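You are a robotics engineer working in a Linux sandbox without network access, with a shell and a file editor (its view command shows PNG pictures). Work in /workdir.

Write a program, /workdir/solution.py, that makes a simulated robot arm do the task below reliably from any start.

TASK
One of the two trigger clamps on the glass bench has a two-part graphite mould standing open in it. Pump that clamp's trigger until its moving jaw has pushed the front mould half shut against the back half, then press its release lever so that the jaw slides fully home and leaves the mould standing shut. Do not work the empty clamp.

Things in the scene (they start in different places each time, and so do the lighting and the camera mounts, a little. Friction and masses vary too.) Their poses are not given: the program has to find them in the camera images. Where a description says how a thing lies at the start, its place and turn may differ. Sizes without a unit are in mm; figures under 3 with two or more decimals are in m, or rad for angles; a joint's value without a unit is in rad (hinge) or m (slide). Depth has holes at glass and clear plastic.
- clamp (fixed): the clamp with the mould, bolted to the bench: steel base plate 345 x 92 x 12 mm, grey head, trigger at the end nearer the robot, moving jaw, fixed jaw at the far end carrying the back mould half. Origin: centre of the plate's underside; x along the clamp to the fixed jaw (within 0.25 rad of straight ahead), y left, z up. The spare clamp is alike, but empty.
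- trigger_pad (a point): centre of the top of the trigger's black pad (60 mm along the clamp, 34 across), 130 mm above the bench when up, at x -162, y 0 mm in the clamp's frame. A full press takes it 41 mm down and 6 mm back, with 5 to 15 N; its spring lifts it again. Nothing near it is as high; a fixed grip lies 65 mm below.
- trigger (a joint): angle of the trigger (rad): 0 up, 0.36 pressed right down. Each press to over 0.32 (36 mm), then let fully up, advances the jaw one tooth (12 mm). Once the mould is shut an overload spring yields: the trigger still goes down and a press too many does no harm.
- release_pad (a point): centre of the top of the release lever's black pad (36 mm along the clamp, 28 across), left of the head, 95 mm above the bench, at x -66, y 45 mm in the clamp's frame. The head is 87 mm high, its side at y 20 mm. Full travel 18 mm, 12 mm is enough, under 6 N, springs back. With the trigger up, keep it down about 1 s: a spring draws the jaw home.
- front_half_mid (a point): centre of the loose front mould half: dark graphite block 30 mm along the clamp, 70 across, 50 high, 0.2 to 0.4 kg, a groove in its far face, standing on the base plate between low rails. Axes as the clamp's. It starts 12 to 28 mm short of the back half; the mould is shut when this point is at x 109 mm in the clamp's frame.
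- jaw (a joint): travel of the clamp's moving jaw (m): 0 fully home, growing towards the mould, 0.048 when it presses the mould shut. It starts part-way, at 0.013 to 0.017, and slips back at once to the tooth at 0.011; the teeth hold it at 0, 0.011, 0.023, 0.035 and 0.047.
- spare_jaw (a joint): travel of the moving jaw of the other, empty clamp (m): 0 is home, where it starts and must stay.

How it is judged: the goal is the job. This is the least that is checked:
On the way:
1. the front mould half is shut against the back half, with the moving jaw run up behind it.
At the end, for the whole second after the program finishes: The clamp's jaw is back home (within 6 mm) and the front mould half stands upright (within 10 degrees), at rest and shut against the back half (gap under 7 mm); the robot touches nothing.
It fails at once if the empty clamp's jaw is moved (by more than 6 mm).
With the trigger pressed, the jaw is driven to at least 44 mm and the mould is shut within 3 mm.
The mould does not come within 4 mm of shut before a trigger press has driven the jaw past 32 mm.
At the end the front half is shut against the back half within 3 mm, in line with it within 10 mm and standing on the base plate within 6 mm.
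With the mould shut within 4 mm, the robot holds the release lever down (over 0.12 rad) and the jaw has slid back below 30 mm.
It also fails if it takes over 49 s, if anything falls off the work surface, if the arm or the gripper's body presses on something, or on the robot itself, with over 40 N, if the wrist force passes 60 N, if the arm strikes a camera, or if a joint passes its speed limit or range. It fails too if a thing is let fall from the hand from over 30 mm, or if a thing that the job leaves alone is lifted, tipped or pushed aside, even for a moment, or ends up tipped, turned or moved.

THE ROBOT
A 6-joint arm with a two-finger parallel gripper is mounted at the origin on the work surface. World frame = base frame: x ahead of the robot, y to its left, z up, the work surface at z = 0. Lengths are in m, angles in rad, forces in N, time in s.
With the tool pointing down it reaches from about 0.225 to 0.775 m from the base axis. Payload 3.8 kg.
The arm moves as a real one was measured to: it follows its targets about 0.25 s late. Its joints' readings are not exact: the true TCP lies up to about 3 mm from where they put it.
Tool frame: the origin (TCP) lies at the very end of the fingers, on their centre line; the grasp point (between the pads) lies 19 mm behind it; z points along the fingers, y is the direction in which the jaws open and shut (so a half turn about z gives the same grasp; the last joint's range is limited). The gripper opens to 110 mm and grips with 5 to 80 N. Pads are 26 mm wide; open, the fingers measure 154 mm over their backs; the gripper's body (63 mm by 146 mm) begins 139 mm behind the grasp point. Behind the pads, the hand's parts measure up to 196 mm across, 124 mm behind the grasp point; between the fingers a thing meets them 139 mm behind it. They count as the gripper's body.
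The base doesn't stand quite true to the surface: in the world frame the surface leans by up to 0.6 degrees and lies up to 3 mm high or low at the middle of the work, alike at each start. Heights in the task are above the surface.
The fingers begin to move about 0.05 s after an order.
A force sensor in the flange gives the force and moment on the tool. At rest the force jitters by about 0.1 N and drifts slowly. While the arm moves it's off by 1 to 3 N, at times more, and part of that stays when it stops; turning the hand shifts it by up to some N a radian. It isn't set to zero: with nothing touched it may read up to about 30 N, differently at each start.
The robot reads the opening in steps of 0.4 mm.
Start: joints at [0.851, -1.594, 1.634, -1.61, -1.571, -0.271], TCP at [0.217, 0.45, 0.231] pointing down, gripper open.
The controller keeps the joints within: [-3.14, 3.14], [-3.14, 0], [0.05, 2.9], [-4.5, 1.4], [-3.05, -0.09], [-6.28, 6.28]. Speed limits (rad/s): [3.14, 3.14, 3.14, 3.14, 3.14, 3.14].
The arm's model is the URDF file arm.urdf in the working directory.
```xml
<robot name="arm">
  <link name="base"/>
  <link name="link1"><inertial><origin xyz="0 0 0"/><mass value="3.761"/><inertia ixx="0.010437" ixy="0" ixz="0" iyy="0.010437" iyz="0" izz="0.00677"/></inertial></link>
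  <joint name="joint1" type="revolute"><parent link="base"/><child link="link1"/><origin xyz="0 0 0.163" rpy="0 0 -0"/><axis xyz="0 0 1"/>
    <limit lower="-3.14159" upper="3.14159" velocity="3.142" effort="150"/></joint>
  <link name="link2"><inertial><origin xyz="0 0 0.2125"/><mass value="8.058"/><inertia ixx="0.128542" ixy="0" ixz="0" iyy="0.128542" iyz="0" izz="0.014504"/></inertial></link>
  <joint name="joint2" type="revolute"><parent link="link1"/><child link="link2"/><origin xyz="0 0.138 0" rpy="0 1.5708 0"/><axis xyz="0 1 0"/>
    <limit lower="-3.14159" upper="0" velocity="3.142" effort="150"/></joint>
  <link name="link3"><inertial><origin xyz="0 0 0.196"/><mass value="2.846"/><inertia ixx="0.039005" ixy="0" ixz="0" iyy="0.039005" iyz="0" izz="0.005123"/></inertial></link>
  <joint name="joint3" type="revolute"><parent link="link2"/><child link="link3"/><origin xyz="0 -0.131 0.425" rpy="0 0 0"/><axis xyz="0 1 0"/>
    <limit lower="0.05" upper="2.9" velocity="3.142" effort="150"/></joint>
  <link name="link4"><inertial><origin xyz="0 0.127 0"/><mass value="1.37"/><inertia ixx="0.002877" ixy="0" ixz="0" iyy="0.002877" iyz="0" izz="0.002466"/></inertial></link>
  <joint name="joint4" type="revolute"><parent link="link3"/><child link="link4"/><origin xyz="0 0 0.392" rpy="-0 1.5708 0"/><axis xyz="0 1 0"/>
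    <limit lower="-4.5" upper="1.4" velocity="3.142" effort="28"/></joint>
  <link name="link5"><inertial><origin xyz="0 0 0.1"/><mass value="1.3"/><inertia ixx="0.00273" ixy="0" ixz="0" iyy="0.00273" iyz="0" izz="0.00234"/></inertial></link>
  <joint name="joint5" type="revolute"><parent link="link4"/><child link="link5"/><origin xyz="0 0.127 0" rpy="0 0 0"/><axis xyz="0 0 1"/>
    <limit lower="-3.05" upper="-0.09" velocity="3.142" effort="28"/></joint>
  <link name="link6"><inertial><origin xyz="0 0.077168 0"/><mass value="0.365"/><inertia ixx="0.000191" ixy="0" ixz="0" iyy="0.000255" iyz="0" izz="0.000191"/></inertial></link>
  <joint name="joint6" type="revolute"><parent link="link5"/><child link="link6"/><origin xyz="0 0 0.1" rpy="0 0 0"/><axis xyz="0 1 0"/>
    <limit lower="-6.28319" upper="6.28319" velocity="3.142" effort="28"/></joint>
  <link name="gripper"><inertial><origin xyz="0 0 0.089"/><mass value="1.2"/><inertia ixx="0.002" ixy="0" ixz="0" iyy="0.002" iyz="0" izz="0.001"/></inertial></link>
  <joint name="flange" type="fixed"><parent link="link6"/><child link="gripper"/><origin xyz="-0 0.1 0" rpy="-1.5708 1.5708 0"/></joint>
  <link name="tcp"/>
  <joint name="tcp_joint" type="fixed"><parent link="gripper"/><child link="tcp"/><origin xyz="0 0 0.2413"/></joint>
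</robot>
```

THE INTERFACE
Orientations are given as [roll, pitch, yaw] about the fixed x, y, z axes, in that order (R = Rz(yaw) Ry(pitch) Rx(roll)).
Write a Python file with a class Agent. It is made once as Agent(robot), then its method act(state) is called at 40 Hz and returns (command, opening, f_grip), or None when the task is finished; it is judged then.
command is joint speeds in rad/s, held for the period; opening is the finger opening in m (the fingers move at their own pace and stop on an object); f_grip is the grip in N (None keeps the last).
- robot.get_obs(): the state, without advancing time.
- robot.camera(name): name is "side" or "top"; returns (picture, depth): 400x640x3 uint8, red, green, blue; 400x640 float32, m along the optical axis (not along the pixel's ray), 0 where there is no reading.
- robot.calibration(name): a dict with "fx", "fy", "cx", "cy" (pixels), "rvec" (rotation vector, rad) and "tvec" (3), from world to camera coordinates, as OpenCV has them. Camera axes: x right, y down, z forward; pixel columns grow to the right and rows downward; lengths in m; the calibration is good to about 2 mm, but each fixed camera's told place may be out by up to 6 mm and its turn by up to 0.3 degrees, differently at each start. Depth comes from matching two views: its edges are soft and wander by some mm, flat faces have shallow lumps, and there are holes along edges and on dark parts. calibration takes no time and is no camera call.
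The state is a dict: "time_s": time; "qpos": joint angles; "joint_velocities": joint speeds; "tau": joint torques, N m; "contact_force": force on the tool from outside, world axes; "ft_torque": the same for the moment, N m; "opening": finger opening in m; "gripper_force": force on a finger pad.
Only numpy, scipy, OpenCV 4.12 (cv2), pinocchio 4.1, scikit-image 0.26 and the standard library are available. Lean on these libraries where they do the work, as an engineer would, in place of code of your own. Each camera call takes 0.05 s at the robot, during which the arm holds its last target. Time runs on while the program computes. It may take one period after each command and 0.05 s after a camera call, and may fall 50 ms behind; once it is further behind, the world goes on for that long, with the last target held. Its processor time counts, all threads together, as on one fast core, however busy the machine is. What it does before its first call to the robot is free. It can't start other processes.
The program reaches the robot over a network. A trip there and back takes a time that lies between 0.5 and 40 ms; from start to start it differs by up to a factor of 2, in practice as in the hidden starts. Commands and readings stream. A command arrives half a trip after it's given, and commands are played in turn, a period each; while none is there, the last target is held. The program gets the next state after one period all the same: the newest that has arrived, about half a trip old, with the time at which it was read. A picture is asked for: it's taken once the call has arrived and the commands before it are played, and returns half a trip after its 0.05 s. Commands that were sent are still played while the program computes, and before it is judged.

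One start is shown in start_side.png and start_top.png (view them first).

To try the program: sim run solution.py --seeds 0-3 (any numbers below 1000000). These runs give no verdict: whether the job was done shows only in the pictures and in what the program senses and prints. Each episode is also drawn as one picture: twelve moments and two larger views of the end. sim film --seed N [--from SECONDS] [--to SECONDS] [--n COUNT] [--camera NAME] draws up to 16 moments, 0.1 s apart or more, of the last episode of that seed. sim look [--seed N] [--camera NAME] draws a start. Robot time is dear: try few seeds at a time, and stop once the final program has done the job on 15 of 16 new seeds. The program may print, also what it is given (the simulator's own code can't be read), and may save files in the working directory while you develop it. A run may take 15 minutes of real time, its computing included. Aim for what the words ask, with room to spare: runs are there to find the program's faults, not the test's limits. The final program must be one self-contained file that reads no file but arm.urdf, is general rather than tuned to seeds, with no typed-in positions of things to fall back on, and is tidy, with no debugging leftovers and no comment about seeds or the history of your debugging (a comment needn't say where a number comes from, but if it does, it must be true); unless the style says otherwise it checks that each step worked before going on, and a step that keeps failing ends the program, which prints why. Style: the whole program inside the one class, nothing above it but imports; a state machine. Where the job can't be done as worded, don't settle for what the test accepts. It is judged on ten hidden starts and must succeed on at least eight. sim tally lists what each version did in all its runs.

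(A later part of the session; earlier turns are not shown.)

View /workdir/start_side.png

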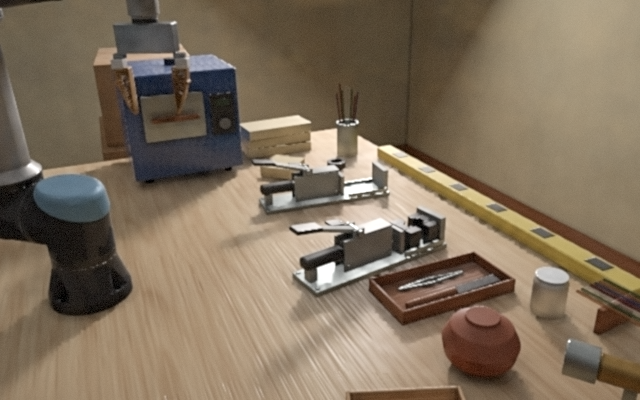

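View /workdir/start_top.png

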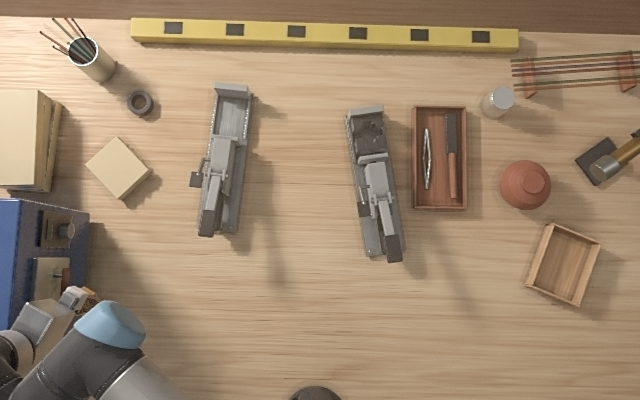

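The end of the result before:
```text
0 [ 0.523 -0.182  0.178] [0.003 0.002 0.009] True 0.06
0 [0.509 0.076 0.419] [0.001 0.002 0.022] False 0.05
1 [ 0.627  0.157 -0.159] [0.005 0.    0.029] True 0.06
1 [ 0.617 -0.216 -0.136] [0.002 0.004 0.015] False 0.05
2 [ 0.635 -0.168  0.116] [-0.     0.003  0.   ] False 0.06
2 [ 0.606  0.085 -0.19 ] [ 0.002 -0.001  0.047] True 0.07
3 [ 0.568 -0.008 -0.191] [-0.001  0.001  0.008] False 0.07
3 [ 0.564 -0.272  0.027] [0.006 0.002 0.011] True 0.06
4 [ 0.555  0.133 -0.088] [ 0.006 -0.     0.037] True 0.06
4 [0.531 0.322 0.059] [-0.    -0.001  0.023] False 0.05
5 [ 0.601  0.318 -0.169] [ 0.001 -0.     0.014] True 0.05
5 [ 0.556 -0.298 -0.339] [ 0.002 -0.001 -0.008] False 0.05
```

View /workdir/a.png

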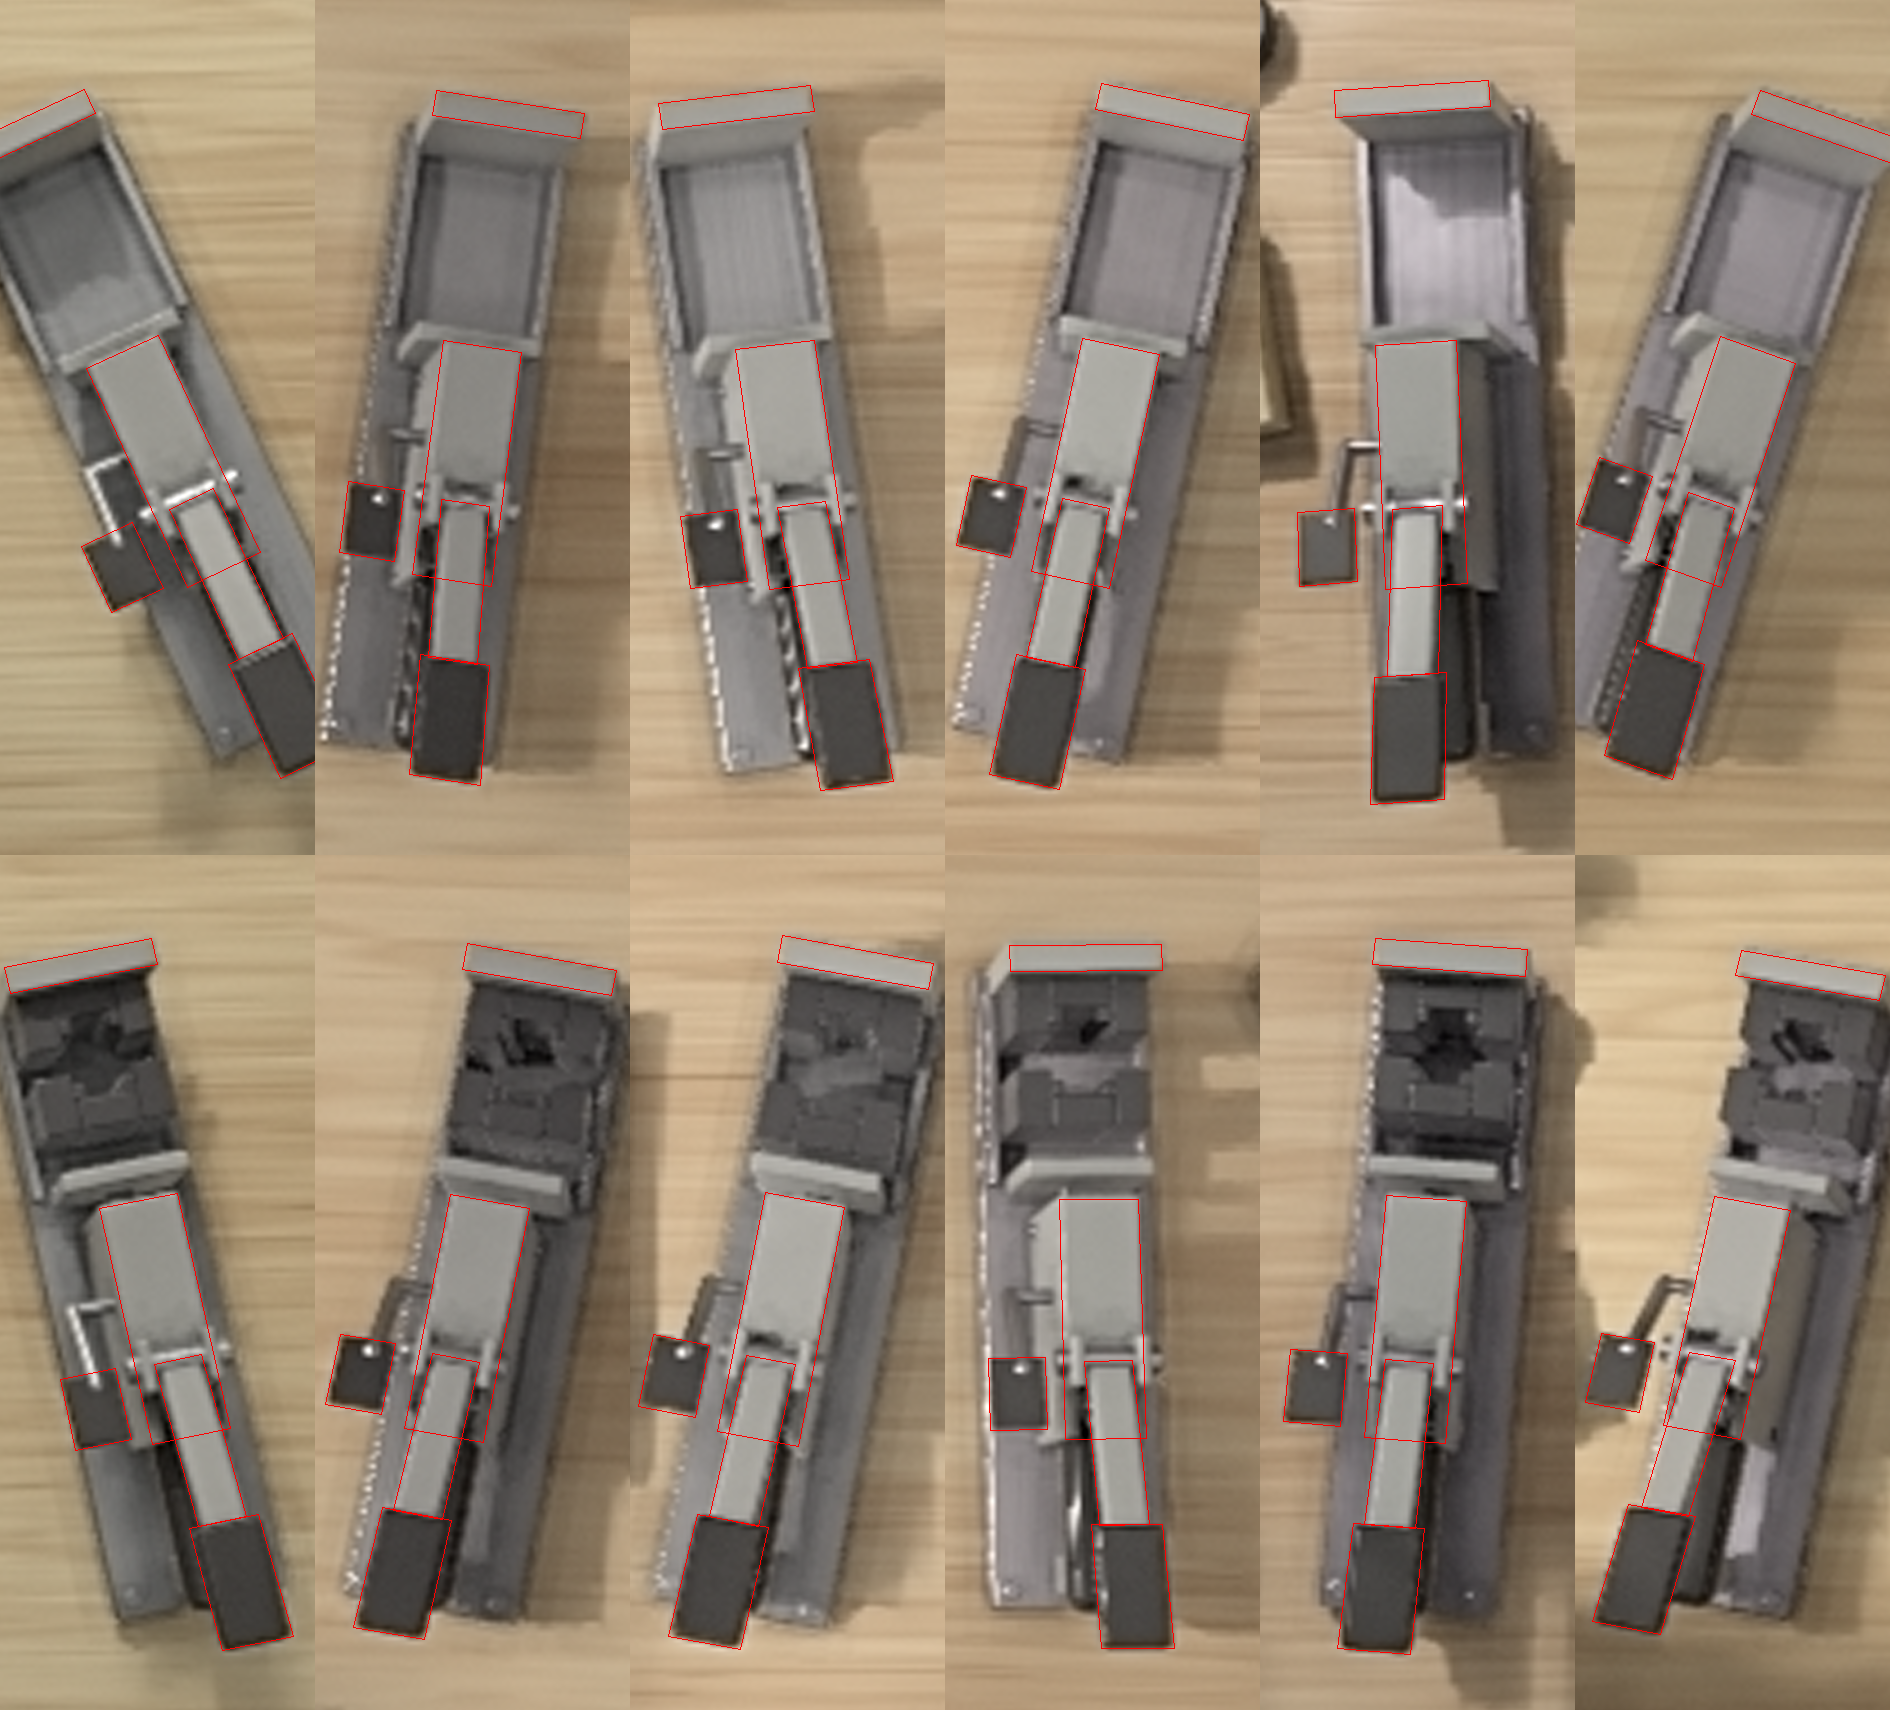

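```bash
cd /workdir; cat solution.py devtail.py > dev.py; sim run dev.py --seeds 0; ls pics logs
cat > plog.py <<'E'
import pickle,sys,numpy as np
d=pickle.load(open(sys.argv[1],'rb'));t0,t1,k=map(float,sys.argv[2:5])
for r in [r for r in d['log'] if t0<=r[1]<=t1][::int(k)]:
    print('%-13s %6.2f'%r[:2],'tcp %6.1f %5.1f %6.1f'%tuple(np.array(r[2:5])*1e3),' cmd %6.1f %5.1f %6.1f'%tuple(np.array(r[5:8])*1e3),' F %5.1f %5.1f %5.1f'%r[8:11],' op %.1f %.1f'%(r[11]*1e3,r[12]))
E
python plog.py logs/*.pkl 0 45 5
```

```text
seed 0: ran (38.08 s, 0.44 s of it while the program computed)
  peaks (forces smoothed over 0.04 s; joint_speed as a share of its limit): {'wrist_N': 25.53, 'joint_speed': 0.27}
  printed:
    side -0.020469357785675088 [-3.62439502 -9.66404068  1.76628816] 0.067887 4.994106888771057
    bottom True [-1.67247910e-01  1.26561998e-04  8.80433247e-02] [-7.16437133 -0.16320773 19.2936317 ]
    bottom True [-1.67247910e-01  1.26561998e-04  8.80433247e-02] [-7.08390263  0.39427244 19.34134166]
    bottom True [-1.67250180e-01  1.26221932e-04  8.80525945e-02] [-7.67035664  0.34177169 19.11374453]
    release True [-0.06590311  0.04530779  0.0765203 ] [-4.58767872  1.85622102 11.89669452]
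    logs/0.606_0.085.pkl
seed 0 drawn, picture: /workdir/pics/film_7_0.png
1 run
logs:
0.606_0.085.pkl

pics:
film_7_0.png
straddle        0.00 tcp -451.2 285.8  231.1  cmd -451.0 285.7  231.1  F   0.0   0.0   0.0  op 110.4 0.0
straddle        0.63 tcp -451.1 285.8  231.1  cmd -445.6 282.6  230.7  F  -0.2   0.2  -0.2  op 110.0 0.0
straddle        0.76 tcp -449.4 284.8  231.0  cmd -432.7 275.0  229.9  F  -1.4   0.3   0.5  op 110.0 0.0
straddle        0.88 tcp -443.0 281.1  230.6  cmd -412.7 263.3  228.5  F  -1.6   0.4  -0.3  op 110.0 0.0
straddle        1.01 tcp -430.4 273.9  229.7  cmd -386.3 247.9  226.7  F  -0.0   1.2  -0.5  op 110.0 0.0
straddle        1.13 tcp -411.1 263.0  228.5  cmd -354.3 229.2  224.6  F   0.4   1.6  -0.3  op 110.0 0.0
straddle        1.26 tcp -385.6 248.6  226.8  cmd -317.9 207.9  222.1  F  -0.4   0.7  -0.0  op 110.0 0.0
straddle        1.38 tcp -354.5 231.1  224.8  cmd -278.2 184.6  219.5  F   1.5   2.1   0.3  op 110.0 0.0
straddle        1.51 tcp -319.1 211.0  222.4  cmd -236.5 160.3  216.7  F   2.6   0.5  -0.7  op 110.0 0.0
straddle        1.63 tcp -280.5 189.0  219.8  cmd -194.3 135.6  213.8  F   2.3  -0.7   1.7  op 110.0 0.0
straddle        1.76 tcp -239.8 165.6  217.2  cmd -152.9 111.4  211.1  F   2.3  -0.5  -1.3  op 110.0 0.0
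straddle        1.88 tcp -198.5 141.6  214.5  cmd -113.7  88.5  208.4  F   4.1  -2.2  -0.5  op 110.0 0.0
straddle        2.01 tcp -158.0 117.8  211.9  cmd  -78.0  67.6  206.0  F   4.8  -3.3   0.3  op 110.0 0.0
straddle        2.13 tcp -119.4  94.9  209.4  cmd  -47.1  49.6  204.0  F   3.6  -2.9   0.9  op 110.0 0.0
straddle        2.26 tcp  -84.2  73.8  207.1  cmd  -21.9  34.8  202.3  F   5.4  -3.1   1.1  op 110.0 0.0
straddle        2.38 tcp  -53.4  55.3  205.0  cmd   -3.3  23.9  201.0  F   4.1  -5.2  -1.0  op 110.0 0.0
straddle        2.51 tcp  -28.2  39.9  203.1  cmd    8.1  17.3  200.3  F   3.8  -5.8  -1.1  op 110.0 0.0
straddle        2.63 tcp   -9.4  28.3  201.7  cmd   12.0  15.0  200.0  F   5.0  -5.4   0.0  op 110.0 0.0
straddle        2.76 tcp    2.6  20.9  200.7  cmd   12.0  15.0  192.9  F   5.8  -4.5  -0.8  op 110.0 0.0
straddle        2.88 tcp    8.4  17.3  198.2  cmd   12.0  15.0  174.2  F   5.0  -6.0   1.0  op 110.0 0.0
straddle        3.01 tcp   10.9  15.9  189.1  cmd   12.0  15.0  150.4  F   3.9  -6.5   1.5  op 110.0 0.0
straddle        3.13 tcp   12.0  15.4  172.6  cmd   12.0  15.0  130.1  F   4.6  -5.5   0.5  op 110.0 0.0
straddle        3.26 tcp   12.3  15.2  152.7  cmd   12.0  15.0  120.3  F   5.6  -5.1   0.4  op 110.0 0.0
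straddle        3.38 tcp   12.2  15.1  135.7  cmd   12.0  15.0  120.0  F   4.7  -5.7  -1.1  op 110.0 0.0
straddle        3.51 tcp   12.0  15.0  126.3  cmd   12.0  15.0  120.0  F   5.2  -5.1  -0.7  op 110.0 0.0
straddle        3.63 tcp   12.0  15.0  122.4  cmd   12.0  15.0  120.0  F   4.4  -5.8  -0.9  op 110.0 0.0
feel            3.76 tcp   12.0  15.0  120.9  cmd   12.0  15.0  119.0  F   0.1   0.2   0.3  op 110.0 0.0
feel            3.88 tcp   12.0  15.0  120.1  cmd   12.0  15.0  113.0  F   0.2   0.0   0.6  op 110.0 0.0
feel            4.01 tcp   12.1  15.0  117.6  cmd   12.0  15.0  103.0  F   0.1   1.0   0.8  op 110.0 0.0
feel            4.13 tcp   12.1  15.0  111.6  cmd   12.0  15.0   91.3  F   0.4  -1.4   1.1  op 110.0 0.0
feel            4.26 tcp   12.2  15.0  102.7  cmd   12.0  15.0   80.8  F   0.7  -0.6   1.2  op 110.0 0.0
feel            4.38 tcp   12.1  15.0   92.5  cmd   12.0  15.0   73.8  F  -0.9   0.6   0.3  op 110.0 0.0
feel            4.51 tcp   12.1  15.0   83.1  cmd   12.0  15.0   72.0  F   0.3   0.1   0.0  op 110.0 0.0
feel            4.63 tcp   12.0  15.0   76.9  cmd   12.0  15.0   72.0  F   0.3   0.6   0.2  op 110.0 0.0
feel            4.76 tcp   12.0  15.0   73.9  cmd   12.0  15.0   72.0  F   0.0   0.1   0.2  op 110.0 0.0
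feel            4.88 tcp   12.0  15.0   72.7  cmd   12.0  15.0   72.0  F  -0.1   0.2   0.5  op 110.0 0.0
felt            5.01 tcp   12.0  15.0   72.3  cmd   12.0  15.0   72.0  F  -0.4  -0.0   0.1  op 100.8 0.0
felt            5.13 tcp   12.0  13.9   72.0  cmd   12.0  15.0   72.0  F  -3.6 -10.2   0.2  op 68.7 5.0
felt            5.26 tcp   12.1  13.5   72.0  cmd   12.0  15.0   72.0  F  -3.5  -9.6   1.4  op 67.9 5.0
felt            5.38 tcp   12.1  13.5   72.0  cmd   12.0  15.0   72.0  F  -3.2  -9.3   1.6  op 67.9 5.0
felt            5.51 tcp   12.1  13.5   72.0  cmd   12.0  15.0   72.0  F  -3.6  -9.4   1.6  op 67.9 5.0
felt            5.63 tcp   12.1  13.5   72.0  cmd   12.0  15.0   72.0  F  -3.7  -9.5   1.6  op 67.9 5.0
felt            5.76 tcp   12.1  13.5   72.0  cmd   12.0  15.0   72.0  F  -3.5  -9.5   1.3  op 67.9 5.0
felt            5.88 tcp   12.1  13.5   72.0  cmd   12.0  15.0   72.0  F  -3.6  -9.5   1.5  op 67.9 5.0
felt            6.01 tcp   12.1  13.5   72.0  cmd   12.0  15.0   72.0  F  -3.8  -9.3   1.5  op 67.9 5.0
to_trigger      6.13 tcp   12.1  14.0   72.0  cmd   12.0  15.5   72.0  F  -3.7  -9.5   1.5  op 67.9 5.0
to_trigger      6.26 tcp   12.0  15.3   72.0  cmd   12.0  15.5   72.0  F  -0.5  -0.2   0.1  op 85.4 0.0
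to_trigger      6.38 tcp   12.0  15.5   72.0  cmd   12.0  15.5   75.5  F  -0.3  -0.1  -0.2  op 89.7 0.0
to_trigger      6.51 tcp   11.9  15.4   72.9  cmd   12.0  15.4   89.0  F  -1.2  -0.4  -0.7  op 90.1 0.0
to_trigger      6.63 tcp   11.9  15.4   78.6  cmd   12.0  15.3  109.4  F  -0.7   0.3  -1.2  op 90.1 0.0
to_trigger      6.76 tcp   12.0  15.4   91.2  cmd   12.0  15.2  132.0  F  -0.7  -0.2  -0.7  op 90.1 0.0
to_trigger      6.88 tcp   12.3  15.3  109.3  cmd   12.0  15.1  151.4  F   0.3   0.1   0.6  op 90.1 0.0
to_trigger      7.01 tcp   12.5  15.3  129.1  cmd   12.0  15.0  163.0  F  -0.5  -0.3   0.3  op 90.1 0.0
press           7.13 tcp   12.6  15.2  146.3  cmd    9.8  14.8  165.0  F  -1.0   0.4   1.0  op 90.1 0.0
press           7.26 tcp   11.8  15.0  157.1  cmd  -13.5  12.8  165.0  F   0.2   0.4  -0.3  op 63.9 0.0
press           7.38 tcp    3.3  14.2  161.9  cmd  -55.6   9.2  165.0  F   1.8  -0.1   0.3  op 14.3 0.0
press           7.51 tcp  -20.1  12.2  164.3  cmd -103.7   5.0  165.0  F   0.9   0.6  -0.5  op 1.2 0.0
press           7.63 tcp  -56.6   9.2  166.0  cmd -143.0   1.6  165.0  F  -0.1  -0.0  -0.4  op 0.4 0.0
press           7.76 tcp  -97.4   5.8  167.0  cmd -161.5   0.0  165.0  F  -1.2   1.0   1.0  op 0.4 0.0
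press           7.88 tcp -130.8   2.9  166.9  cmd -162.0  -0.0  160.8  F  -1.6   0.9   1.2  op 0.4 0.0
press           8.01 tcp -149.1   1.3  165.0  cmd -162.0  -0.0  150.5  F  -1.4  -0.3   0.4  op 0.4 0.0
press           8.13 tcp -157.0   0.5  159.1  cmd -162.0  -0.0  148.0  F  -0.7  -0.2  -0.1  op 0.4 0.0
press           8.26 tcp -160.2   0.2  153.1  cmd -162.0  -0.0  148.0  F   0.3  -0.2   0.2  op 0.4 0.0
press           8.38 tcp -161.3   0.1  150.1  cmd -162.0  -0.0  148.0  F  -0.7   0.1   0.5  op 0.4 0.0
lift            8.51 tcp -161.8   0.0  148.8  cmd -162.0  -0.0  148.0  F   0.0   0.0   0.0  op 0.4 0.0
lift            8.63 tcp -161.9   0.0  148.3  cmd -162.2  -0.0  146.2  F   0.1  -0.7  -0.2  op 0.4 0.0
lift            8.76 tcp -162.0   0.0  147.5  cmd -162.6  -0.0  142.3  F   0.5  -0.1   0.4  op 0.4 0.0
lift            8.88 tcp -162.2   0.0  145.5  cmd -163.2  -0.0  136.4  F  -0.2  -0.4   0.0  op 0.4 0.0
lift            9.01 tcp -162.6   0.0  141.7  cmd -163.9  -0.0  129.3  F  -0.2  -0.6   0.8  op 0.4 0.0
lift            9.13 tcp -163.1   0.0  136.3  cmd -164.7  -0.0  121.7  F   0.0  -0.6   0.8  op 0.4 0.0
lift            9.26 tcp -163.8   0.0  129.7  cmd -165.5   0.0  114.3  F  -0.7  -0.5   2.2  op 0.4 0.7
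lift            9.38 tcp -164.6   0.0  122.6  cmd -166.2   0.0  107.9  F  -0.8  -0.2   2.0  op 0.4 0.9
lift            9.51 tcp -165.3   0.0  115.5  cmd -166.7  -0.0  103.1  F  -1.4  -0.0   1.5  op 0.4 0.9
lift            9.63 tcp -166.1   0.1  109.6  cmd -167.0   0.0  100.4  F  -3.9  -0.1   7.6  op 0.4 3.8
lift            9.76 tcp -166.6   0.1  105.0  cmd -167.0   0.0   99.7  F  -4.3  -0.2   7.6  op 0.4 3.8
lift            9.88 tcp -166.9   0.1  102.2  cmd -167.0   0.0   99.0  F  -4.2  -0.3   7.2  op 0.4 3.8
lift           10.01 tcp -167.0   0.1  100.6  cmd -167.1   0.0   98.2  F  -4.4   0.0   7.2  op 0.4 3.7
lift           10.13 tcp -167.1   0.1   99.5  cmd -167.1  -0.0   97.5  F  -3.7   0.1   7.1  op 0.4 3.7
lift           10.26 tcp -167.1   0.1   98.6  cmd -167.1   0.0   96.7  F  -4.6   0.3   7.4  op 0.4 3.8
lift           10.38 tcp -167.2   0.1   97.8  cmd -167.2   0.0   96.0  F  -4.5   0.1   7.6  op 0.4 3.9
lift           10.51 tcp -167.2   0.1   97.1  cmd -167.2   0.0   95.2  F  -4.1   0.3   7.5  op 0.4 3.8
lift           10.63 tcp -167.2   0.1   96.3  cmd -167.3  -0.0   94.5  F  -3.8  -0.2   7.5  op 0.4 3.7
lift           10.76 tcp -167.3   0.1   95.5  cmd -167.3   0.0   93.7  F  -4.2  -0.2   7.1  op 0.4 3.5
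lift           10.88 tcp -167.3   0.1   94.8  cmd -167.3   0.0   93.0  F  -3.9   0.2   6.9  op 0.4 3.2
lift           11.01 tcp -167.3   0.1   94.0  cmd -167.4  -0.0   92.2  F  -3.9   0.2   7.5  op 0.4 3.9
lift           11.13 tcp -167.3   0.1   93.4  cmd -167.4   0.0   91.5  F  -4.1  -0.4   7.6  op 0.4 4.1
lift           11.26 tcp -167.4   0.1   92.6  cmd -167.4   0.0   90.7  F  -4.5  -0.3   7.8  op 0.4 4.1
lift           11.38 tcp -167.4   0.1   91.9  cmd -167.5  -0.0   90.0  F  -4.6  -0.1   7.6  op 0.4 4.1
lift           11.51 tcp -167.4   0.1   91.1  cmd -167.5   0.0   89.2  F  -4.0   0.1   7.2  op 0.4 4.1
lift           11.63 tcp -167.4   0.1   90.4  cmd -167.5   0.0   88.5  F  -4.2  -0.1   8.3  op 0.4 4.1
lift           11.76 tcp -167.4   0.1   89.7  cmd -167.6  -0.0   87.7  F  -3.7   0.0   7.9  op 0.4 4.1
lift           11.88 tcp -167.4   0.1   88.9  cmd -167.6  -0.0   87.0  F  -4.1  -0.1   9.3  op 0.4 5.0
lift           12.01 tcp -167.3   0.1   88.4  cmd -167.6   0.0   86.2  F  -5.5  -0.4  14.3  op 0.4 7.7
to_look        12.13 tcp -167.2   0.1   88.0  cmd -167.6  -0.0   86.4  F  -7.9  -0.1  20.2  op 0.4 10.8
to_look        12.26 tcp -167.2   0.1   87.7  cmd -167.0   0.0   92.8  F  -9.1   0.2  23.9  op 0.4 12.7
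to_look        12.38 tcp -167.3   0.1   89.2  cmd -165.9   0.0  105.0  F  -4.8   0.6   6.9  op 0.4 4.1
to_look        12.51 tcp -167.1   0.0   95.1  cmd -164.5  -0.0  119.9  F  -4.5   1.4   3.5  op 0.4 2.9
to_look        12.63 tcp -165.8   0.0  105.7  cmd -163.3  -0.0  134.2  F  -2.2   0.4   1.5  op 0.4 0.9
to_look        12.76 tcp -164.2   0.1  118.9  cmd -162.3  -0.0  144.3  F  -0.4  -0.5   0.3  op 0.4 0.0
to_look        12.88 tcp -163.1   0.1  131.3  cmd -162.0  -0.0  148.0  F  -0.5  -0.2   0.2  op 0.4 0.2
to_look        13.01 tcp -162.4   0.0  140.4  cmd -162.0  -0.0  148.0  F   0.4  -1.2  -0.0  op 0.4 0.0
to_look        13.13 tcp -162.1   0.0  145.0  cmd -162.0  -0.0  148.0  F  -0.4  -0.3   0.1  op 0.4 0.0
to_look        13.26 tcp -162.0   0.0  146.8  cmd -162.0  -0.0  148.0  F  -0.1  -0.5  -0.7  op 0.4 0.0
check          13.38 tcp -162.0   0.0  147.6  cmd -167.0  -0.0  150.2  F  -0.2  -0.5  -1.0  op 0.4 0.0
check          13.51 tcp -163.5  -0.0  148.4  cmd -182.8  -0.0  157.3  F   0.3  -0.1  -0.9  op 0.4 0.0
check          13.63 tcp -170.8  -0.0  151.7  cmd -197.2  -0.0  163.7  F   0.3  -0.7  -1.3  op 0.4 0.0
check          13.76 tcp -182.6   0.0  157.3  cmd -200.0  -0.0  165.0  F   0.1  -0.6  -0.3  op 0.4 0.0
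check          13.88 tcp -192.1   0.1  161.8  cmd -200.0  -0.0  165.0  F  -0.8  -0.7  -0.6  op 0.4 0.0
check          14.01 tcp -196.8   0.1  163.8  cmd -200.0  -0.0  165.0  F  -0.3  -0.3   0.1  op 0.4 0.0
press          14.13 tcp -198.8   0.0  164.5  cmd -199.4  -0.0  165.0  F   0.2  -0.3  -0.5  op 0.4 0.0
press          14.41 tcp -199.6  -0.0  165.0  cmd -181.0  -0.0  165.0  F  -0.4  -0.4  -0.3  op 0.4 0.0
press          14.53 tcp -193.6   0.1  165.1  cmd -162.6  -0.0  165.0  F  -0.9   0.2   0.2  op 0.4 0.0
press          14.66 tcp -179.9   0.1  165.3  cmd -162.0  -0.0  160.8  F  -0.8  -0.5  -0.4  op 0.4 0.0
press          14.78 tcp -169.7   0.0  164.0  cmd -162.0  -0.0  150.5  F  -0.1  -0.3   1.1  op 0.4 0.0
press          14.91 tcp -164.9   0.0  158.7  cmd -162.0  -0.0  148.0  F  -0.8  -0.9  -0.4  op 0.4 0.0
press          15.03 tcp -163.2  -0.0  152.9  cmd -162.0  -0.0  148.0  F  -0.3  -0.8  -0.0  op 0.4 0.0
press          15.16 tcp -162.5  -0.0  149.9  cmd -162.0  -0.0  148.0  F  -0.8  -0.2  -0.1  op 0.4 0.0
lift           15.28 tcp -162.2  -0.0  148.7  cmd -162.0  -0.0  148.0  F   0.0   0.0   0.0  op 0.4 0.0
lift           15.41 tcp -162.1  -0.0  148.3  cmd -162.2  -0.0  146.2  F  -0.1  -0.5   0.4  op 0.4 0.0
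lift           15.53 tcp -162.1   0.0  147.5  cmd -162.6  -0.0  142.3  F  -0.4  -0.4  -0.0  op 0.4 0.0
lift           15.66 tcp -162.2   0.0  145.5  cmd -163.2  -0.0  136.4  F   0.9  -0.3  -0.5  op 0.4 0.0
lift           15.78 tcp -162.6   0.0  141.7  cmd -163.9  -0.0  129.3  F   0.6   0.4  -0.0  op 0.4 0.0
lift           15.91 tcp -163.1   0.0  136.3  cmd -164.7  -0.0  121.7  F   0.2   0.8  -0.4  op 0.4 0.0
lift           16.03 tcp -163.8   0.0  129.7  cmd -165.5   0.0  114.3  F   0.0  -0.3   2.0  op 0.4 0.6
lift           16.16 tcp -164.6   0.0  122.6  cmd -166.2   0.0  107.9  F  -0.9   0.2   1.6  op 0.4 0.9
lift           16.28 tcp -165.4   0.0  115.5  cmd -166.7  -0.0  103.1  F  -1.3  -0.1   1.4  op 0.4 0.9
lift           16.41 tcp -166.1   0.1  109.6  cmd -167.0   0.0  100.4  F  -5.1   0.0   7.7  op 0.4 3.8
lift           16.53 tcp -166.6   0.1  105.0  cmd -167.0   0.0   99.7  F  -5.0   0.7   8.1  op 0.4 4.1
lift           16.66 tcp -166.9   0.1  102.2  cmd -167.0   0.0   99.0  F  -4.4   0.7   7.6  op 0.4 4.0
lift           16.78 tcp -167.0   0.1  100.6  cmd -167.1   0.0   98.2  F  -4.4   0.5   7.4  op 0.4 4.0
lift           16.91 tcp -167.1   0.1   99.5  cmd -167.1  -0.0   97.5  F  -3.8   0.3   7.5  op 0.4 4.0
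lift           17.03 tcp -167.1   0.1   98.7  cmd -167.1   0.0   96.7  F  -4.2   0.3   7.9  op 0.4 4.0
lift           17.16 tcp -167.2   0.1   97.9  cmd -167.2   0.0   96.0  F  -4.4   0.6   7.7  op 0.4 3.9
lift           17.28 tcp -167.2   0.1   97.1  cmd -167.2   0.0   95.2  F  -4.1   0.7   7.3  op 0.4 3.9
lift           17.41 tcp -167.2   0.1   96.3  cmd -167.3  -0.0   94.5  F  -3.8   0.3   6.6  op 0.4 3.8
lift           17.53 tcp -167.3   0.1   95.6  cmd -167.3   0.0   93.7  F  -3.9   0.2   5.8  op 0.4 3.6
lift           17.66 tcp -167.3   0.1   94.8  cmd -167.3   0.0   93.0  F  -4.2   0.5   5.8  op 0.4 3.3
< truncated lines 154-156 >
...   90.7  F  -4.0   0.5   7.9  op 0.4 4.2
lift           18.16 tcp -167.4   0.1   91.9  cmd -167.5  -0.0   90.0  F  -3.9   0.5   7.7  op 0.4 4.2
lift           18.28 tcp -167.4   0.1   91.1  cmd -167.5   0.0   89.2  F  -3.4   0.5   7.4  op 0.4 4.2
lift           18.41 tcp -167.4   0.1   90.4  cmd -167.5   0.0   88.5  F  -3.7   0.2   7.9  op 0.4 4.2
lift           18.53 tcp -167.4   0.1   89.7  cmd -167.6  -0.0   87.7  F  -3.6   0.3   8.2  op 0.4 4.2
lift           18.66 tcp -167.4   0.1   88.9  cmd -167.6  -0.0   87.0  F  -3.6   0.4   8.8  op 0.4 5.0
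lift           18.78 tcp -167.3   0.1   88.4  cmd -167.6   0.0   86.2  F  -5.8   0.7  14.8  op 0.4 7.7
to_look        18.91 tcp -167.2   0.1   88.0  cmd -167.6  -0.0   86.4  F  -7.5   0.2  20.3  op 0.4 10.8
to_look        19.03 tcp -167.2   0.1   87.7  cmd -167.0   0.0   92.8  F  -9.3   0.1  23.5  op 0.4 12.7
to_look        19.16 tcp -167.3   0.1   89.2  cmd -165.9   0.0  105.0  F  -4.8   0.3   6.8  op 0.4 4.1
to_look        19.28 tcp -167.1   0.0   95.1  cmd -164.5  -0.0  119.9  F  -5.3   0.7   3.5  op 0.4 2.9
to_look        19.41 tcp -165.8   0.0  105.7  cmd -163.3  -0.0  134.2  F  -1.6   0.1  -0.0  op 0.4 0.9
to_look        19.53 tcp -164.2   0.1  118.9  cmd -162.3  -0.0  144.3  F  -0.3  -0.3  -0.5  op 0.4 0.0
to_look        19.66 tcp -163.1   0.1  131.3  cmd -162.0  -0.0  148.0  F  -0.4   0.8  -0.2  op 0.4 0.2
to_look        19.78 tcp -162.4   0.0  140.4  cmd -162.0  -0.0  148.0  F   0.3   0.0  -0.5  op 0.4 0.0
to_look        19.91 tcp -162.1   0.0  145.0  cmd -162.0  -0.0  148.0  F  -0.1  -0.3  -0.7  op 0.4 0.0
to_look        20.03 tcp -162.0   0.0  146.8  cmd -162.0  -0.0  148.0  F   0.1  -0.1  -0.8  op 0.4 0.0
check          20.16 tcp -162.0   0.0  147.6  cmd -167.0  -0.0  150.2  F   0.3   0.2  -0.9  op 0.4 0.0
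check          20.28 tcp -163.5  -0.0  148.4  cmd -182.8  -0.0  157.3  F   0.5  -0.7  -0.8  op 0.4 0.0
check          20.41 tcp -170.8  -0.0  151.7  cmd -197.2  -0.0  163.7  F   0.7   0.5  -1.0  op 0.4 0.0
check          20.53 tcp -182.6   0.0  157.3  cmd -200.0  -0.0  165.0  F   0.2  -0.3  -0.3  op 0.4 0.0
check          20.66 tcp -192.1   0.1  161.8  cmd -200.0  -0.0  165.0  F   0.1  -0.3  -1.2  op 0.4 0.0
check          20.78 tcp -196.8   0.1  163.8  cmd -200.0  -0.0  165.0  F  -0.5  -0.4  -0.4  op 0.4 0.0
press          20.91 tcp -198.8   0.0  164.5  cmd -199.4  -0.0  165.0  F   0.1  -0.1  -0.9  op 0.4 0.0
press          21.19 tcp -199.6  -0.0  165.0  cmd -181.0  -0.0  165.0  F   0.0  -0.2  -0.3  op 0.4 0.0
press          21.32 tcp -193.6   0.1  165.1  cmd -162.6  -0.0  165.0  F  -1.9   1.0  -1.1  op 0.4 0.0
press          21.44 tcp -179.9   0.1  165.3  cmd -162.0  -0.0  160.8  F  -0.8   0.1   0.1  op 0.4 0.0
press          21.57 tcp -169.7   0.0  164.0  cmd -162.0  -0.0  150.5  F   0.5   0.7  -0.4  op 0.4 0.0
press          21.69 tcp -164.9   0.0  158.7  cmd -162.0  -0.0  148.0  F  -0.6   0.2   0.4  op 0.4 0.0
press          21.82 tcp -163.2  -0.0  152.9  cmd -162.0  -0.0  148.0  F   0.7   0.4  -0.2  op 0.4 0.0
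press          21.94 tcp -162.5  -0.0  149.9  cmd -162.0  -0.0  148.0  F  -0.0   0.3   0.3  op 0.4 0.0
lift           22.07 tcp -162.2  -0.0  148.7  cmd -162.0  -0.0  148.0  F   0.0   0.0   0.0  op 0.4 0.0
lift           22.19 tcp -162.1  -0.0  148.3  cmd -162.2  -0.0  146.2  F  -0.2   0.3  -0.6  op 0.4 0.0
lift           22.32 tcp -162.1   0.0  147.5  cmd -162.6  -0.0  142.3  F  -0.3   0.5  -0.0  op 0.4 0.0
lift           22.44 tcp -162.2   0.0  145.5  cmd -163.2  -0.0  136.4  F  -0.2   0.4  -0.5  op 0.4 0.0
lift           22.57 tcp -162.6   0.0  141.7  cmd -163.9  -0.0  129.3  F  -0.2  -0.2   0.1  op 0.4 0.0
lift           22.69 tcp -163.1   0.0  136.3  cmd -164.7  -0.0  121.7  F  -0.4  -0.2   0.0  op 0.4 0.0
lift           22.82 tcp -163.8   0.0  129.7  cmd -165.5   0.0  114.3  F  -0.2   1.0   0.6  op 0.4 0.6
lift           22.94 tcp -164.6   0.0  122.6  cmd -166.2   0.0  107.9  F  -1.5   0.8   1.7  op 0.4 0.9
lift           23.07 tcp -165.4   0.0  115.5  cmd -166.7  -0.0  103.1  F  -2.2  -0.0   2.1  op 0.4 0.9
lift           23.19 tcp -166.1   0.1  109.6  cmd -167.0   0.0  100.4  F  -5.7   0.6   6.9  op 0.4 3.9
lift           23.32 tcp -166.6   0.1  105.0  cmd -167.0   0.0   99.7  F  -4.8   0.8   7.3  op 0.4 4.2
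lift           23.44 tcp -166.9   0.1  102.2  cmd -167.0   0.0   99.0  F  -4.7   1.1   7.0  op 0.4 4.1
lift           23.57 tcp -167.0   0.1  100.6  cmd -167.1   0.0   98.2  F  -3.9   0.5   7.1  op 0.4 4.1
lift           23.69 tcp -167.1   0.1   99.5  cmd -167.1  -0.0   97.5  F  -5.2   0.0   7.3  op 0.4 4.1
lift           23.82 tcp -167.1   0.1   98.7  cmd -167.1   0.0   96.7  F  -4.4   0.3   7.0  op 0.4 4.1
lift           23.94 tcp -167.2   0.1   97.9  cmd -167.2   0.0   96.0  F  -3.8   0.7   7.3  op 0.4 4.0
lift           24.07 tcp -167.2   0.1   97.1  cmd -167.2   0.0   95.2  F  -4.7   0.8   6.5  op 0.4 3.9
lift           24.19 tcp -167.3   0.1   96.3  cmd -167.3  -0.0   94.5  F  -4.3   0.4   6.4  op 0.4 3.8
lift           24.32 tcp -167.3   0.1   95.6  cmd -167.3   0.0   93.7  F  -4.2   0.5   6.3  op 0.4 3.7
lift           24.44 tcp -167.3   0.1   94.8  cmd -167.3   0.0   93.0  F  -4.1   0.2   6.0  op 0.4 3.4
lift           24.57 tcp -167.3   0.1   94.0  cmd -167.4  -0.0   92.2  F  -4.0   0.8   7.0  op 0.4 4.0
lift           24.69 tcp -167.3   0.1   93.4  cmd -167.4   0.0   91.5  F  -4.7   0.8   7.4  op 0.4 4.2
lift           24.82 tcp -167.3   0.1   92.6  cmd -167.4   0.0   90.7  F  -5.3   0.7   8.4  op 0.4 4.9
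lift           24.94 tcp -167.3   0.1   92.0  cmd -167.5  -0.0   90.0  F  -5.8   0.8  11.1  op 0.4 6.4
lift           25.07 tcp -167.3   0.1   91.3  cmd -167.5   0.0   89.2  F  -5.5   0.8  11.6  op 0.4 6.4
lift           25.19 tcp -167.3   0.1   90.6  cmd -167.5   0.0   88.5  F  -5.6   0.6  11.3  op 0.4 6.4
lift           25.32 tcp -167.3   0.1   89.9  cmd -167.6  -0.0   87.7  F  -5.6   0.5  11.5  op 0.4 6.5
lift           25.44 tcp -167.4   0.1   89.1  cmd -167.6  -0.0   87.0  F  -5.4   0.6  11.5  op 0.4 6.5
lift           25.57 tcp -167.3   0.1   88.4  cmd -167.6   0.0   86.2  F  -5.8   0.2  13.7  op 0.4 7.8
to_look        25.69 tcp -167.2   0.1   88.0  cmd -167.6  -0.0   86.4  F  -8.4   0.5  20.6  op 0.4 10.9
to_look        25.82 tcp -167.2   0.1   87.7  cmd -167.0   0.0   92.8  F -10.0   0.4  23.8  op 0.4 12.8
to_look        25.94 tcp -167.3   0.1   89.2  cmd -165.9   0.0  105.0  F  -5.6   0.2  10.4  op 0.4 6.4
to_look        26.07 tcp -167.0   0.1   95.2  cmd -164.5  -0.0  119.9  F  -5.0   0.1   4.4  op 0.4 3.1
to_look        26.19 tcp -165.8   0.1  105.7  cmd -163.3  -0.0  134.2  F  -3.4   0.1  -0.1  op 0.4 1.4
to_look        26.32 tcp -164.3   0.1  118.8  cmd -162.3  -0.0  144.3  F  -0.4  -0.6  -1.8  op 0.4 0.0
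to_look        26.44 tcp -163.1   0.1  131.3  cmd -162.0  -0.0  148.0  F   0.4  -0.8  -0.8  op 0.4 0.2
to_look        26.57 tcp -162.4   0.0  140.4  cmd -162.0  -0.0  148.0  F  -0.1  -0.5  -1.1  op 0.4 0.0
to_look        26.69 tcp -162.1   0.0  145.0  cmd -162.0  -0.0  148.0  F  -0.3   0.5  -1.3  op 0.4 0.0
to_look        26.82 tcp -162.0   0.0  146.8  cmd -162.0  -0.0  148.0  F  -0.3  -0.3  -1.3  op 0.4 0.0
check          26.94 tcp -162.0   0.0  147.6  cmd -167.0  -0.0  150.2  F  -0.4   0.2  -1.6  op 0.4 0.0
check          27.07 tcp -163.5  -0.0  148.4  cmd -182.8  -0.0  157.3  F   1.1  -0.3  -1.9  op 0.4 0.0
check          27.19 tcp -170.8  -0.0  151.7  cmd -197.2  -0.0  163.7  F  -0.2  -0.2  -0.5  op 0.4 0.0
check          27.32 tcp -182.6   0.0  157.3  cmd -200.0  -0.0  165.0  F   0.5   0.6  -1.7  op 0.4 0.0
check          27.44 tcp -192.1   0.1  161.8  cmd -200.0  -0.0  165.0  F  -0.6   0.0  -0.7  op 0.4 0.0
check          27.57 tcp -196.8   0.1  163.8  cmd -200.0  -0.0  165.0  F  -0.1   0.0  -0.8  op 0.4 0.0
press_release  27.69 tcp -198.8   0.0  164.5  cmd -199.4   0.2  165.0  F   0.2  -0.0  -1.6  op 0.4 0.0
press_release  27.97 tcp -199.6   0.1  165.0  cmd -178.7   7.1  165.0  F  -0.9  -0.5  -1.5  op 0.4 0.0
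press_release  28.09 tcp -193.0   2.4  165.2  cmd -137.6  21.0  165.0  F  -1.5  -0.1  -1.4  op 0.4 0.0
press_release  28.22 tcp -171.2   9.5  166.1  cmd  -94.4  35.5  165.0  F  -3.2   0.9  -1.1  op 0.4 0.0
press_release  28.34 tcp -137.1  20.7  167.0  cmd  -68.5  44.2  165.0  F  -1.6   1.2  -0.9  op 0.4 0.0
press_release  28.47 tcp -103.0  32.0  167.0  cmd  -66.0  45.0  162.5  F  -0.1  -0.7  -1.3  op 0.4 0.0
press_release  28.59 tcp  -81.5  39.4  165.3  cmd  -66.0  45.0  148.9  F   0.3  -0.1  -1.5  op 0.4 0.0
press_release  28.72 tcp  -71.9  42.8  159.3  cmd  -66.0  45.0  129.8  F   0.4   0.7  -0.0  op 0.4 0.0
press_release  28.84 tcp  -68.0  44.2  146.9  cmd  -66.0  45.0  114.4  F  -0.5  -0.8  -0.6  op 0.4 0.0
press_release  28.97 tcp  -66.6  44.8  131.6  cmd  -66.0  45.0  110.0  F   0.8   0.9   0.0  op 0.4 0.0
press_release  29.09 tcp  -66.2  44.9  119.7  cmd  -66.0  45.0  110.0  F   0.4  -0.3  -1.0  op 0.4 0.0
press_release  29.22 tcp  -66.1  45.0  113.9  cmd  -66.0  45.0  110.0  F   0.1  -0.6  -1.3  op 0.4 0.0
press_release  29.34 tcp  -66.0  45.0  111.4  cmd  -66.0  45.0  110.0  F  -0.2   0.4  -0.2  op 0.4 0.0
hold           29.47 tcp  -66.0  45.0  110.5  cmd  -66.0  45.0  106.2  F  -0.0   0.4   0.1  op 0.4 0.0
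hold           29.59 tcp  -65.9  45.0  109.1  cmd  -66.0  45.0   98.8  F  -0.8   0.5   0.0  op 0.4 0.0
hold           29.72 tcp  -65.9  45.0  105.0  cmd  -66.0  45.0   95.0  F  -0.1   0.2  -0.6  op 0.4 0.0
hold           29.84 tcp  -66.0  45.0   99.9  cmd  -66.0  45.0   94.2  F  -0.0   0.1  -0.5  op 0.4 0.0
hold           29.97 tcp  -66.0  45.0   96.7  cmd  -66.0  45.0   93.5  F   0.3   0.8  -0.3  op 0.4 0.0
hold           30.09 tcp  -66.0  45.0   95.1  cmd  -66.0  45.0   92.8  F  -0.8   0.1   2.5  op 0.4 1.3
hold           30.22 tcp  -66.0  45.1   94.0  cmd  -66.0  45.0   92.0  F  -1.3   0.1   3.1  op 0.4 1.4
hold           30.34 tcp  -66.0  45.1   93.1  cmd  -66.0  45.0   91.2  F  -1.2   0.5   2.9  op 0.4 1.4
hold           30.47 tcp  -66.0  45.1   92.3  cmd  -66.0  45.0   90.5  F  -1.2   0.6   2.8  op 0.4 1.5
hold           30.59 tcp  -66.0  45.1   91.5  cmd  -66.0  45.0   89.8  F  -1.3   0.7   3.2  op 0.4 1.6
hold           30.72 tcp  -66.0  45.1   90.8  cmd  -66.0  45.0   89.0  F  -2.2   1.0   3.4  op 0.4 1.7
hold           30.84 tcp  -66.0  45.1   90.0  cmd  -66.0  45.0   88.3  F  -1.6   0.8   3.3  op 0.4 1.5
hold           30.97 tcp  -66.0  45.1   89.2  cmd  -66.0  45.0   87.5  F  -1.4   0.7   2.2  op 0.4 1.1
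hold           31.09 tcp  -66.0  45.1   88.4  cmd  -66.0  45.0   86.8  F   0.1   0.2  -0.2  op 0.4 0.2
hold           31.22 tcp  -65.9  45.1   87.7  cmd  -66.0  45.0   86.0  F   0.1   0.2   2.0  op 0.4 1.0
hold           31.34 tcp  -66.0  45.1   87.0  cmd  -66.0  45.0   85.2  F  -1.4   0.5   2.6  op 0.4 1.3
hold           31.47 tcp  -66.0  45.1   86.2  cmd  -66.0  45.0   84.5  F  -2.0   1.1   3.0  op 0.4 1.5
hold           31.59 tcp  -66.1  45.1   85.5  cmd  -66.0  45.0   83.8  F  -1.9   1.2   3.1  op 0.4 1.6
hold           31.72 tcp  -66.1  45.1   84.8  cmd  -66.0  45.0   83.0  F  -2.0   1.4   3.1  op 0.4 1.8
hold           31.84 tcp  -66.1  45.2   84.0  cmd  -66.0  45.0   82.2  F  -2.3   1.3   3.3  op 0.4 1.8
hold           31.97 tcp  -66.1  45.2   83.3  cmd  -66.0  45.0   81.5  F  -2.4   1.1   3.3  op 0.4 1.9
hold           32.09 tcp  -66.1  45.2   82.5  cmd  -66.0  45.0   80.8  F  -1.9   1.3   3.0  op 0.4 1.8
hold           32.22 tcp  -66.1  45.2   81.8  cmd  -66.0  45.0   80.0  F  -2.0   1.3   3.4  op 0.4 1.9
hold           32.34 tcp  -66.1  45.2   81.0  cmd  -66.0  45.0   79.2  F  -2.1   1.2   3.2  op 0.4 1.9
hold           32.47 tcp  -66.1  45.2   80.3  cmd  -66.0  45.0   78.5  F  -2.4   1.2   3.6  op 0.4 1.9
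hold           32.59 tcp  -66.1  45.2   79.5  cmd  -66.0  45.0   77.8  F  -2.5   0.8   3.5  op 0.4 1.9
hold           32.72 tcp  -66.1  45.2   78.8  cmd  -66.0  45.0   77.0  F  -2.2   1.3   3.5  op 0.4 1.9
hold           32.84 tcp  -66.1  45.2   78.0  cmd  -66.0  45.0   76.3  F  -2.3   1.4   3.4  op 0.4 1.9
hold           32.97 tcp  -66.1  45.2   77.3  cmd  -66.0  45.0   75.5  F  -2.9   1.2   4.8  op 0.4 2.6
hold           33.09 tcp  -66.0  45.3   76.8  cmd  -66.0  45.0   74.8  F  -3.8   1.9   9.3  op 0.4 4.6
final          33.22 tcp  -65.9  45.3   76.3  cmd  -66.0  45.0   74.8  F  -5.3   2.1  14.0  op 0.4 6.6
final          33.34 tcp  -65.8  45.4   76.0  cmd  -65.9  45.2   76.0  F  -6.6   1.8  16.5  op 0.4 7.9
final          33.47 tcp  -65.8  45.4   76.3  cmd  -65.9  45.3   76.5  F  -6.5   1.3  14.6  op 0.4 6.9
final          33.59 tcp  -65.9  45.4   76.6  cmd  -65.9  45.3   76.5  F  -5.0   1.4  10.5  op 0.4 5.2
final          33.72 tcp  -65.8  45.5   76.8  cmd  -65.9  45.3   76.5  F  -3.8   1.1   8.5  op 0.4 4.3
final          33.84 tcp  -65.9  45.5   76.9  cmd  -65.9  45.3   76.5  F  -3.7   0.7   7.5  op 0.4 4.0
final          33.97 tcp  -65.9  45.5   77.0  cmd  -65.9  45.3   76.5  F  -4.3   0.7   7.4  op 0.4 3.9
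final          34.09 tcp  -65.9  45.5   77.0  cmd  -65.9  45.3   76.5  F  -3.6   0.9   7.4  op 0.4 3.9
final          34.22 tcp  -65.9  45.5   77.0  cmd  -65.9  45.3   76.5  F  -4.0   0.9   7.4  op 0.4 3.9
final          34.34 tcp  -65.9  45.5   77.0  cmd  -65.9  45.3   76.5  F  -3.4   1.0   7.5  op 0.4 3.9
final          34.47 tcp  -65.9  45.5   77.0  cmd  -65.9  45.3   76.5  F  -3.6   0.8   7.1  op 0.4 3.9
final          34.59 tcp  -65.9  45.5   77.0  cmd  -65.9  45.3   76.5  F  -3.9   0.8   7.2  op 0.4 3.9
final          34.72 tcp  -65.9  45.5   77.0  cmd  -65.9  45.3   78.0  F  -3.9   0.6   7.6  op 0.4 3.9
final          34.84 tcp  -65.9  45.4   77.3  cmd  -65.9  45.3   86.9  F  -2.7   1.1   4.5  op 0.4 2.7
final          34.97 tcp  -65.8  45.3   80.6  cmd  -65.9  45.2  102.1  F   0.9  -0.2   0.0  op 0.4 1.0
final          35.09 tcp  -65.7  45.3   89.2  cmd  -66.0  45.2  120.8  F   1.8  -0.5  -0.9  op 0.4 0.5
final          35.22 tcp  -65.8  45.2  102.7  cmd  -66.0  45.1  139.5  F  -0.3  -0.0  -1.1  op 0.4 0.0
final          35.34 tcp  -65.6  45.2  119.5  cmd  -66.0  45.0  154.6  F   0.5   0.1   0.4  op 0.4 0.0
final          35.47 tcp  -65.5  45.2  136.3  cmd  -66.0  45.0  163.5  F  -1.3  -1.1  -0.4  op 0.4 0.0
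final          35.59 tcp  -65.5  45.1  150.3  cmd  -68.5  44.2  165.0  F   0.3  -0.6  -0.5  op 0.4 0.0
final          35.72 tcp  -66.4  44.8  158.8  cmd  -94.4  35.5  165.0  F   0.6   0.7  -0.7  op 0.4 0.0
final          35.84 tcp  -75.9  41.6  162.6  cmd -137.6  21.0  165.0  F   2.3   1.8  -1.1  op 0.4 0.0
final          35.97 tcp -100.8  33.0  164.8  cmd -178.7   7.1  165.0  F   1.8   0.1  -0.0  op 0.4 0.0
final          36.09 tcp -136.0  21.0  166.5  cmd -199.4   0.2  165.0  F   0.3   0.6  -0.6  op 0.4 0.0
final          36.22 tcp -168.3  10.2  166.9  cmd -200.0  -0.0  165.0  F  -2.5  -1.2  -1.0  op 0.4 0.0
final          36.34 tcp -186.9   4.2  166.2  cmd -200.0  -0.0  165.0  F  -1.0  -0.8  -0.6  op 0.4 0.0
final          36.47 tcp -194.9   1.6  165.6  cmd -200.0  -0.0  165.0  F   0.0   0.2  -0.7  op 0.4 0.0
```

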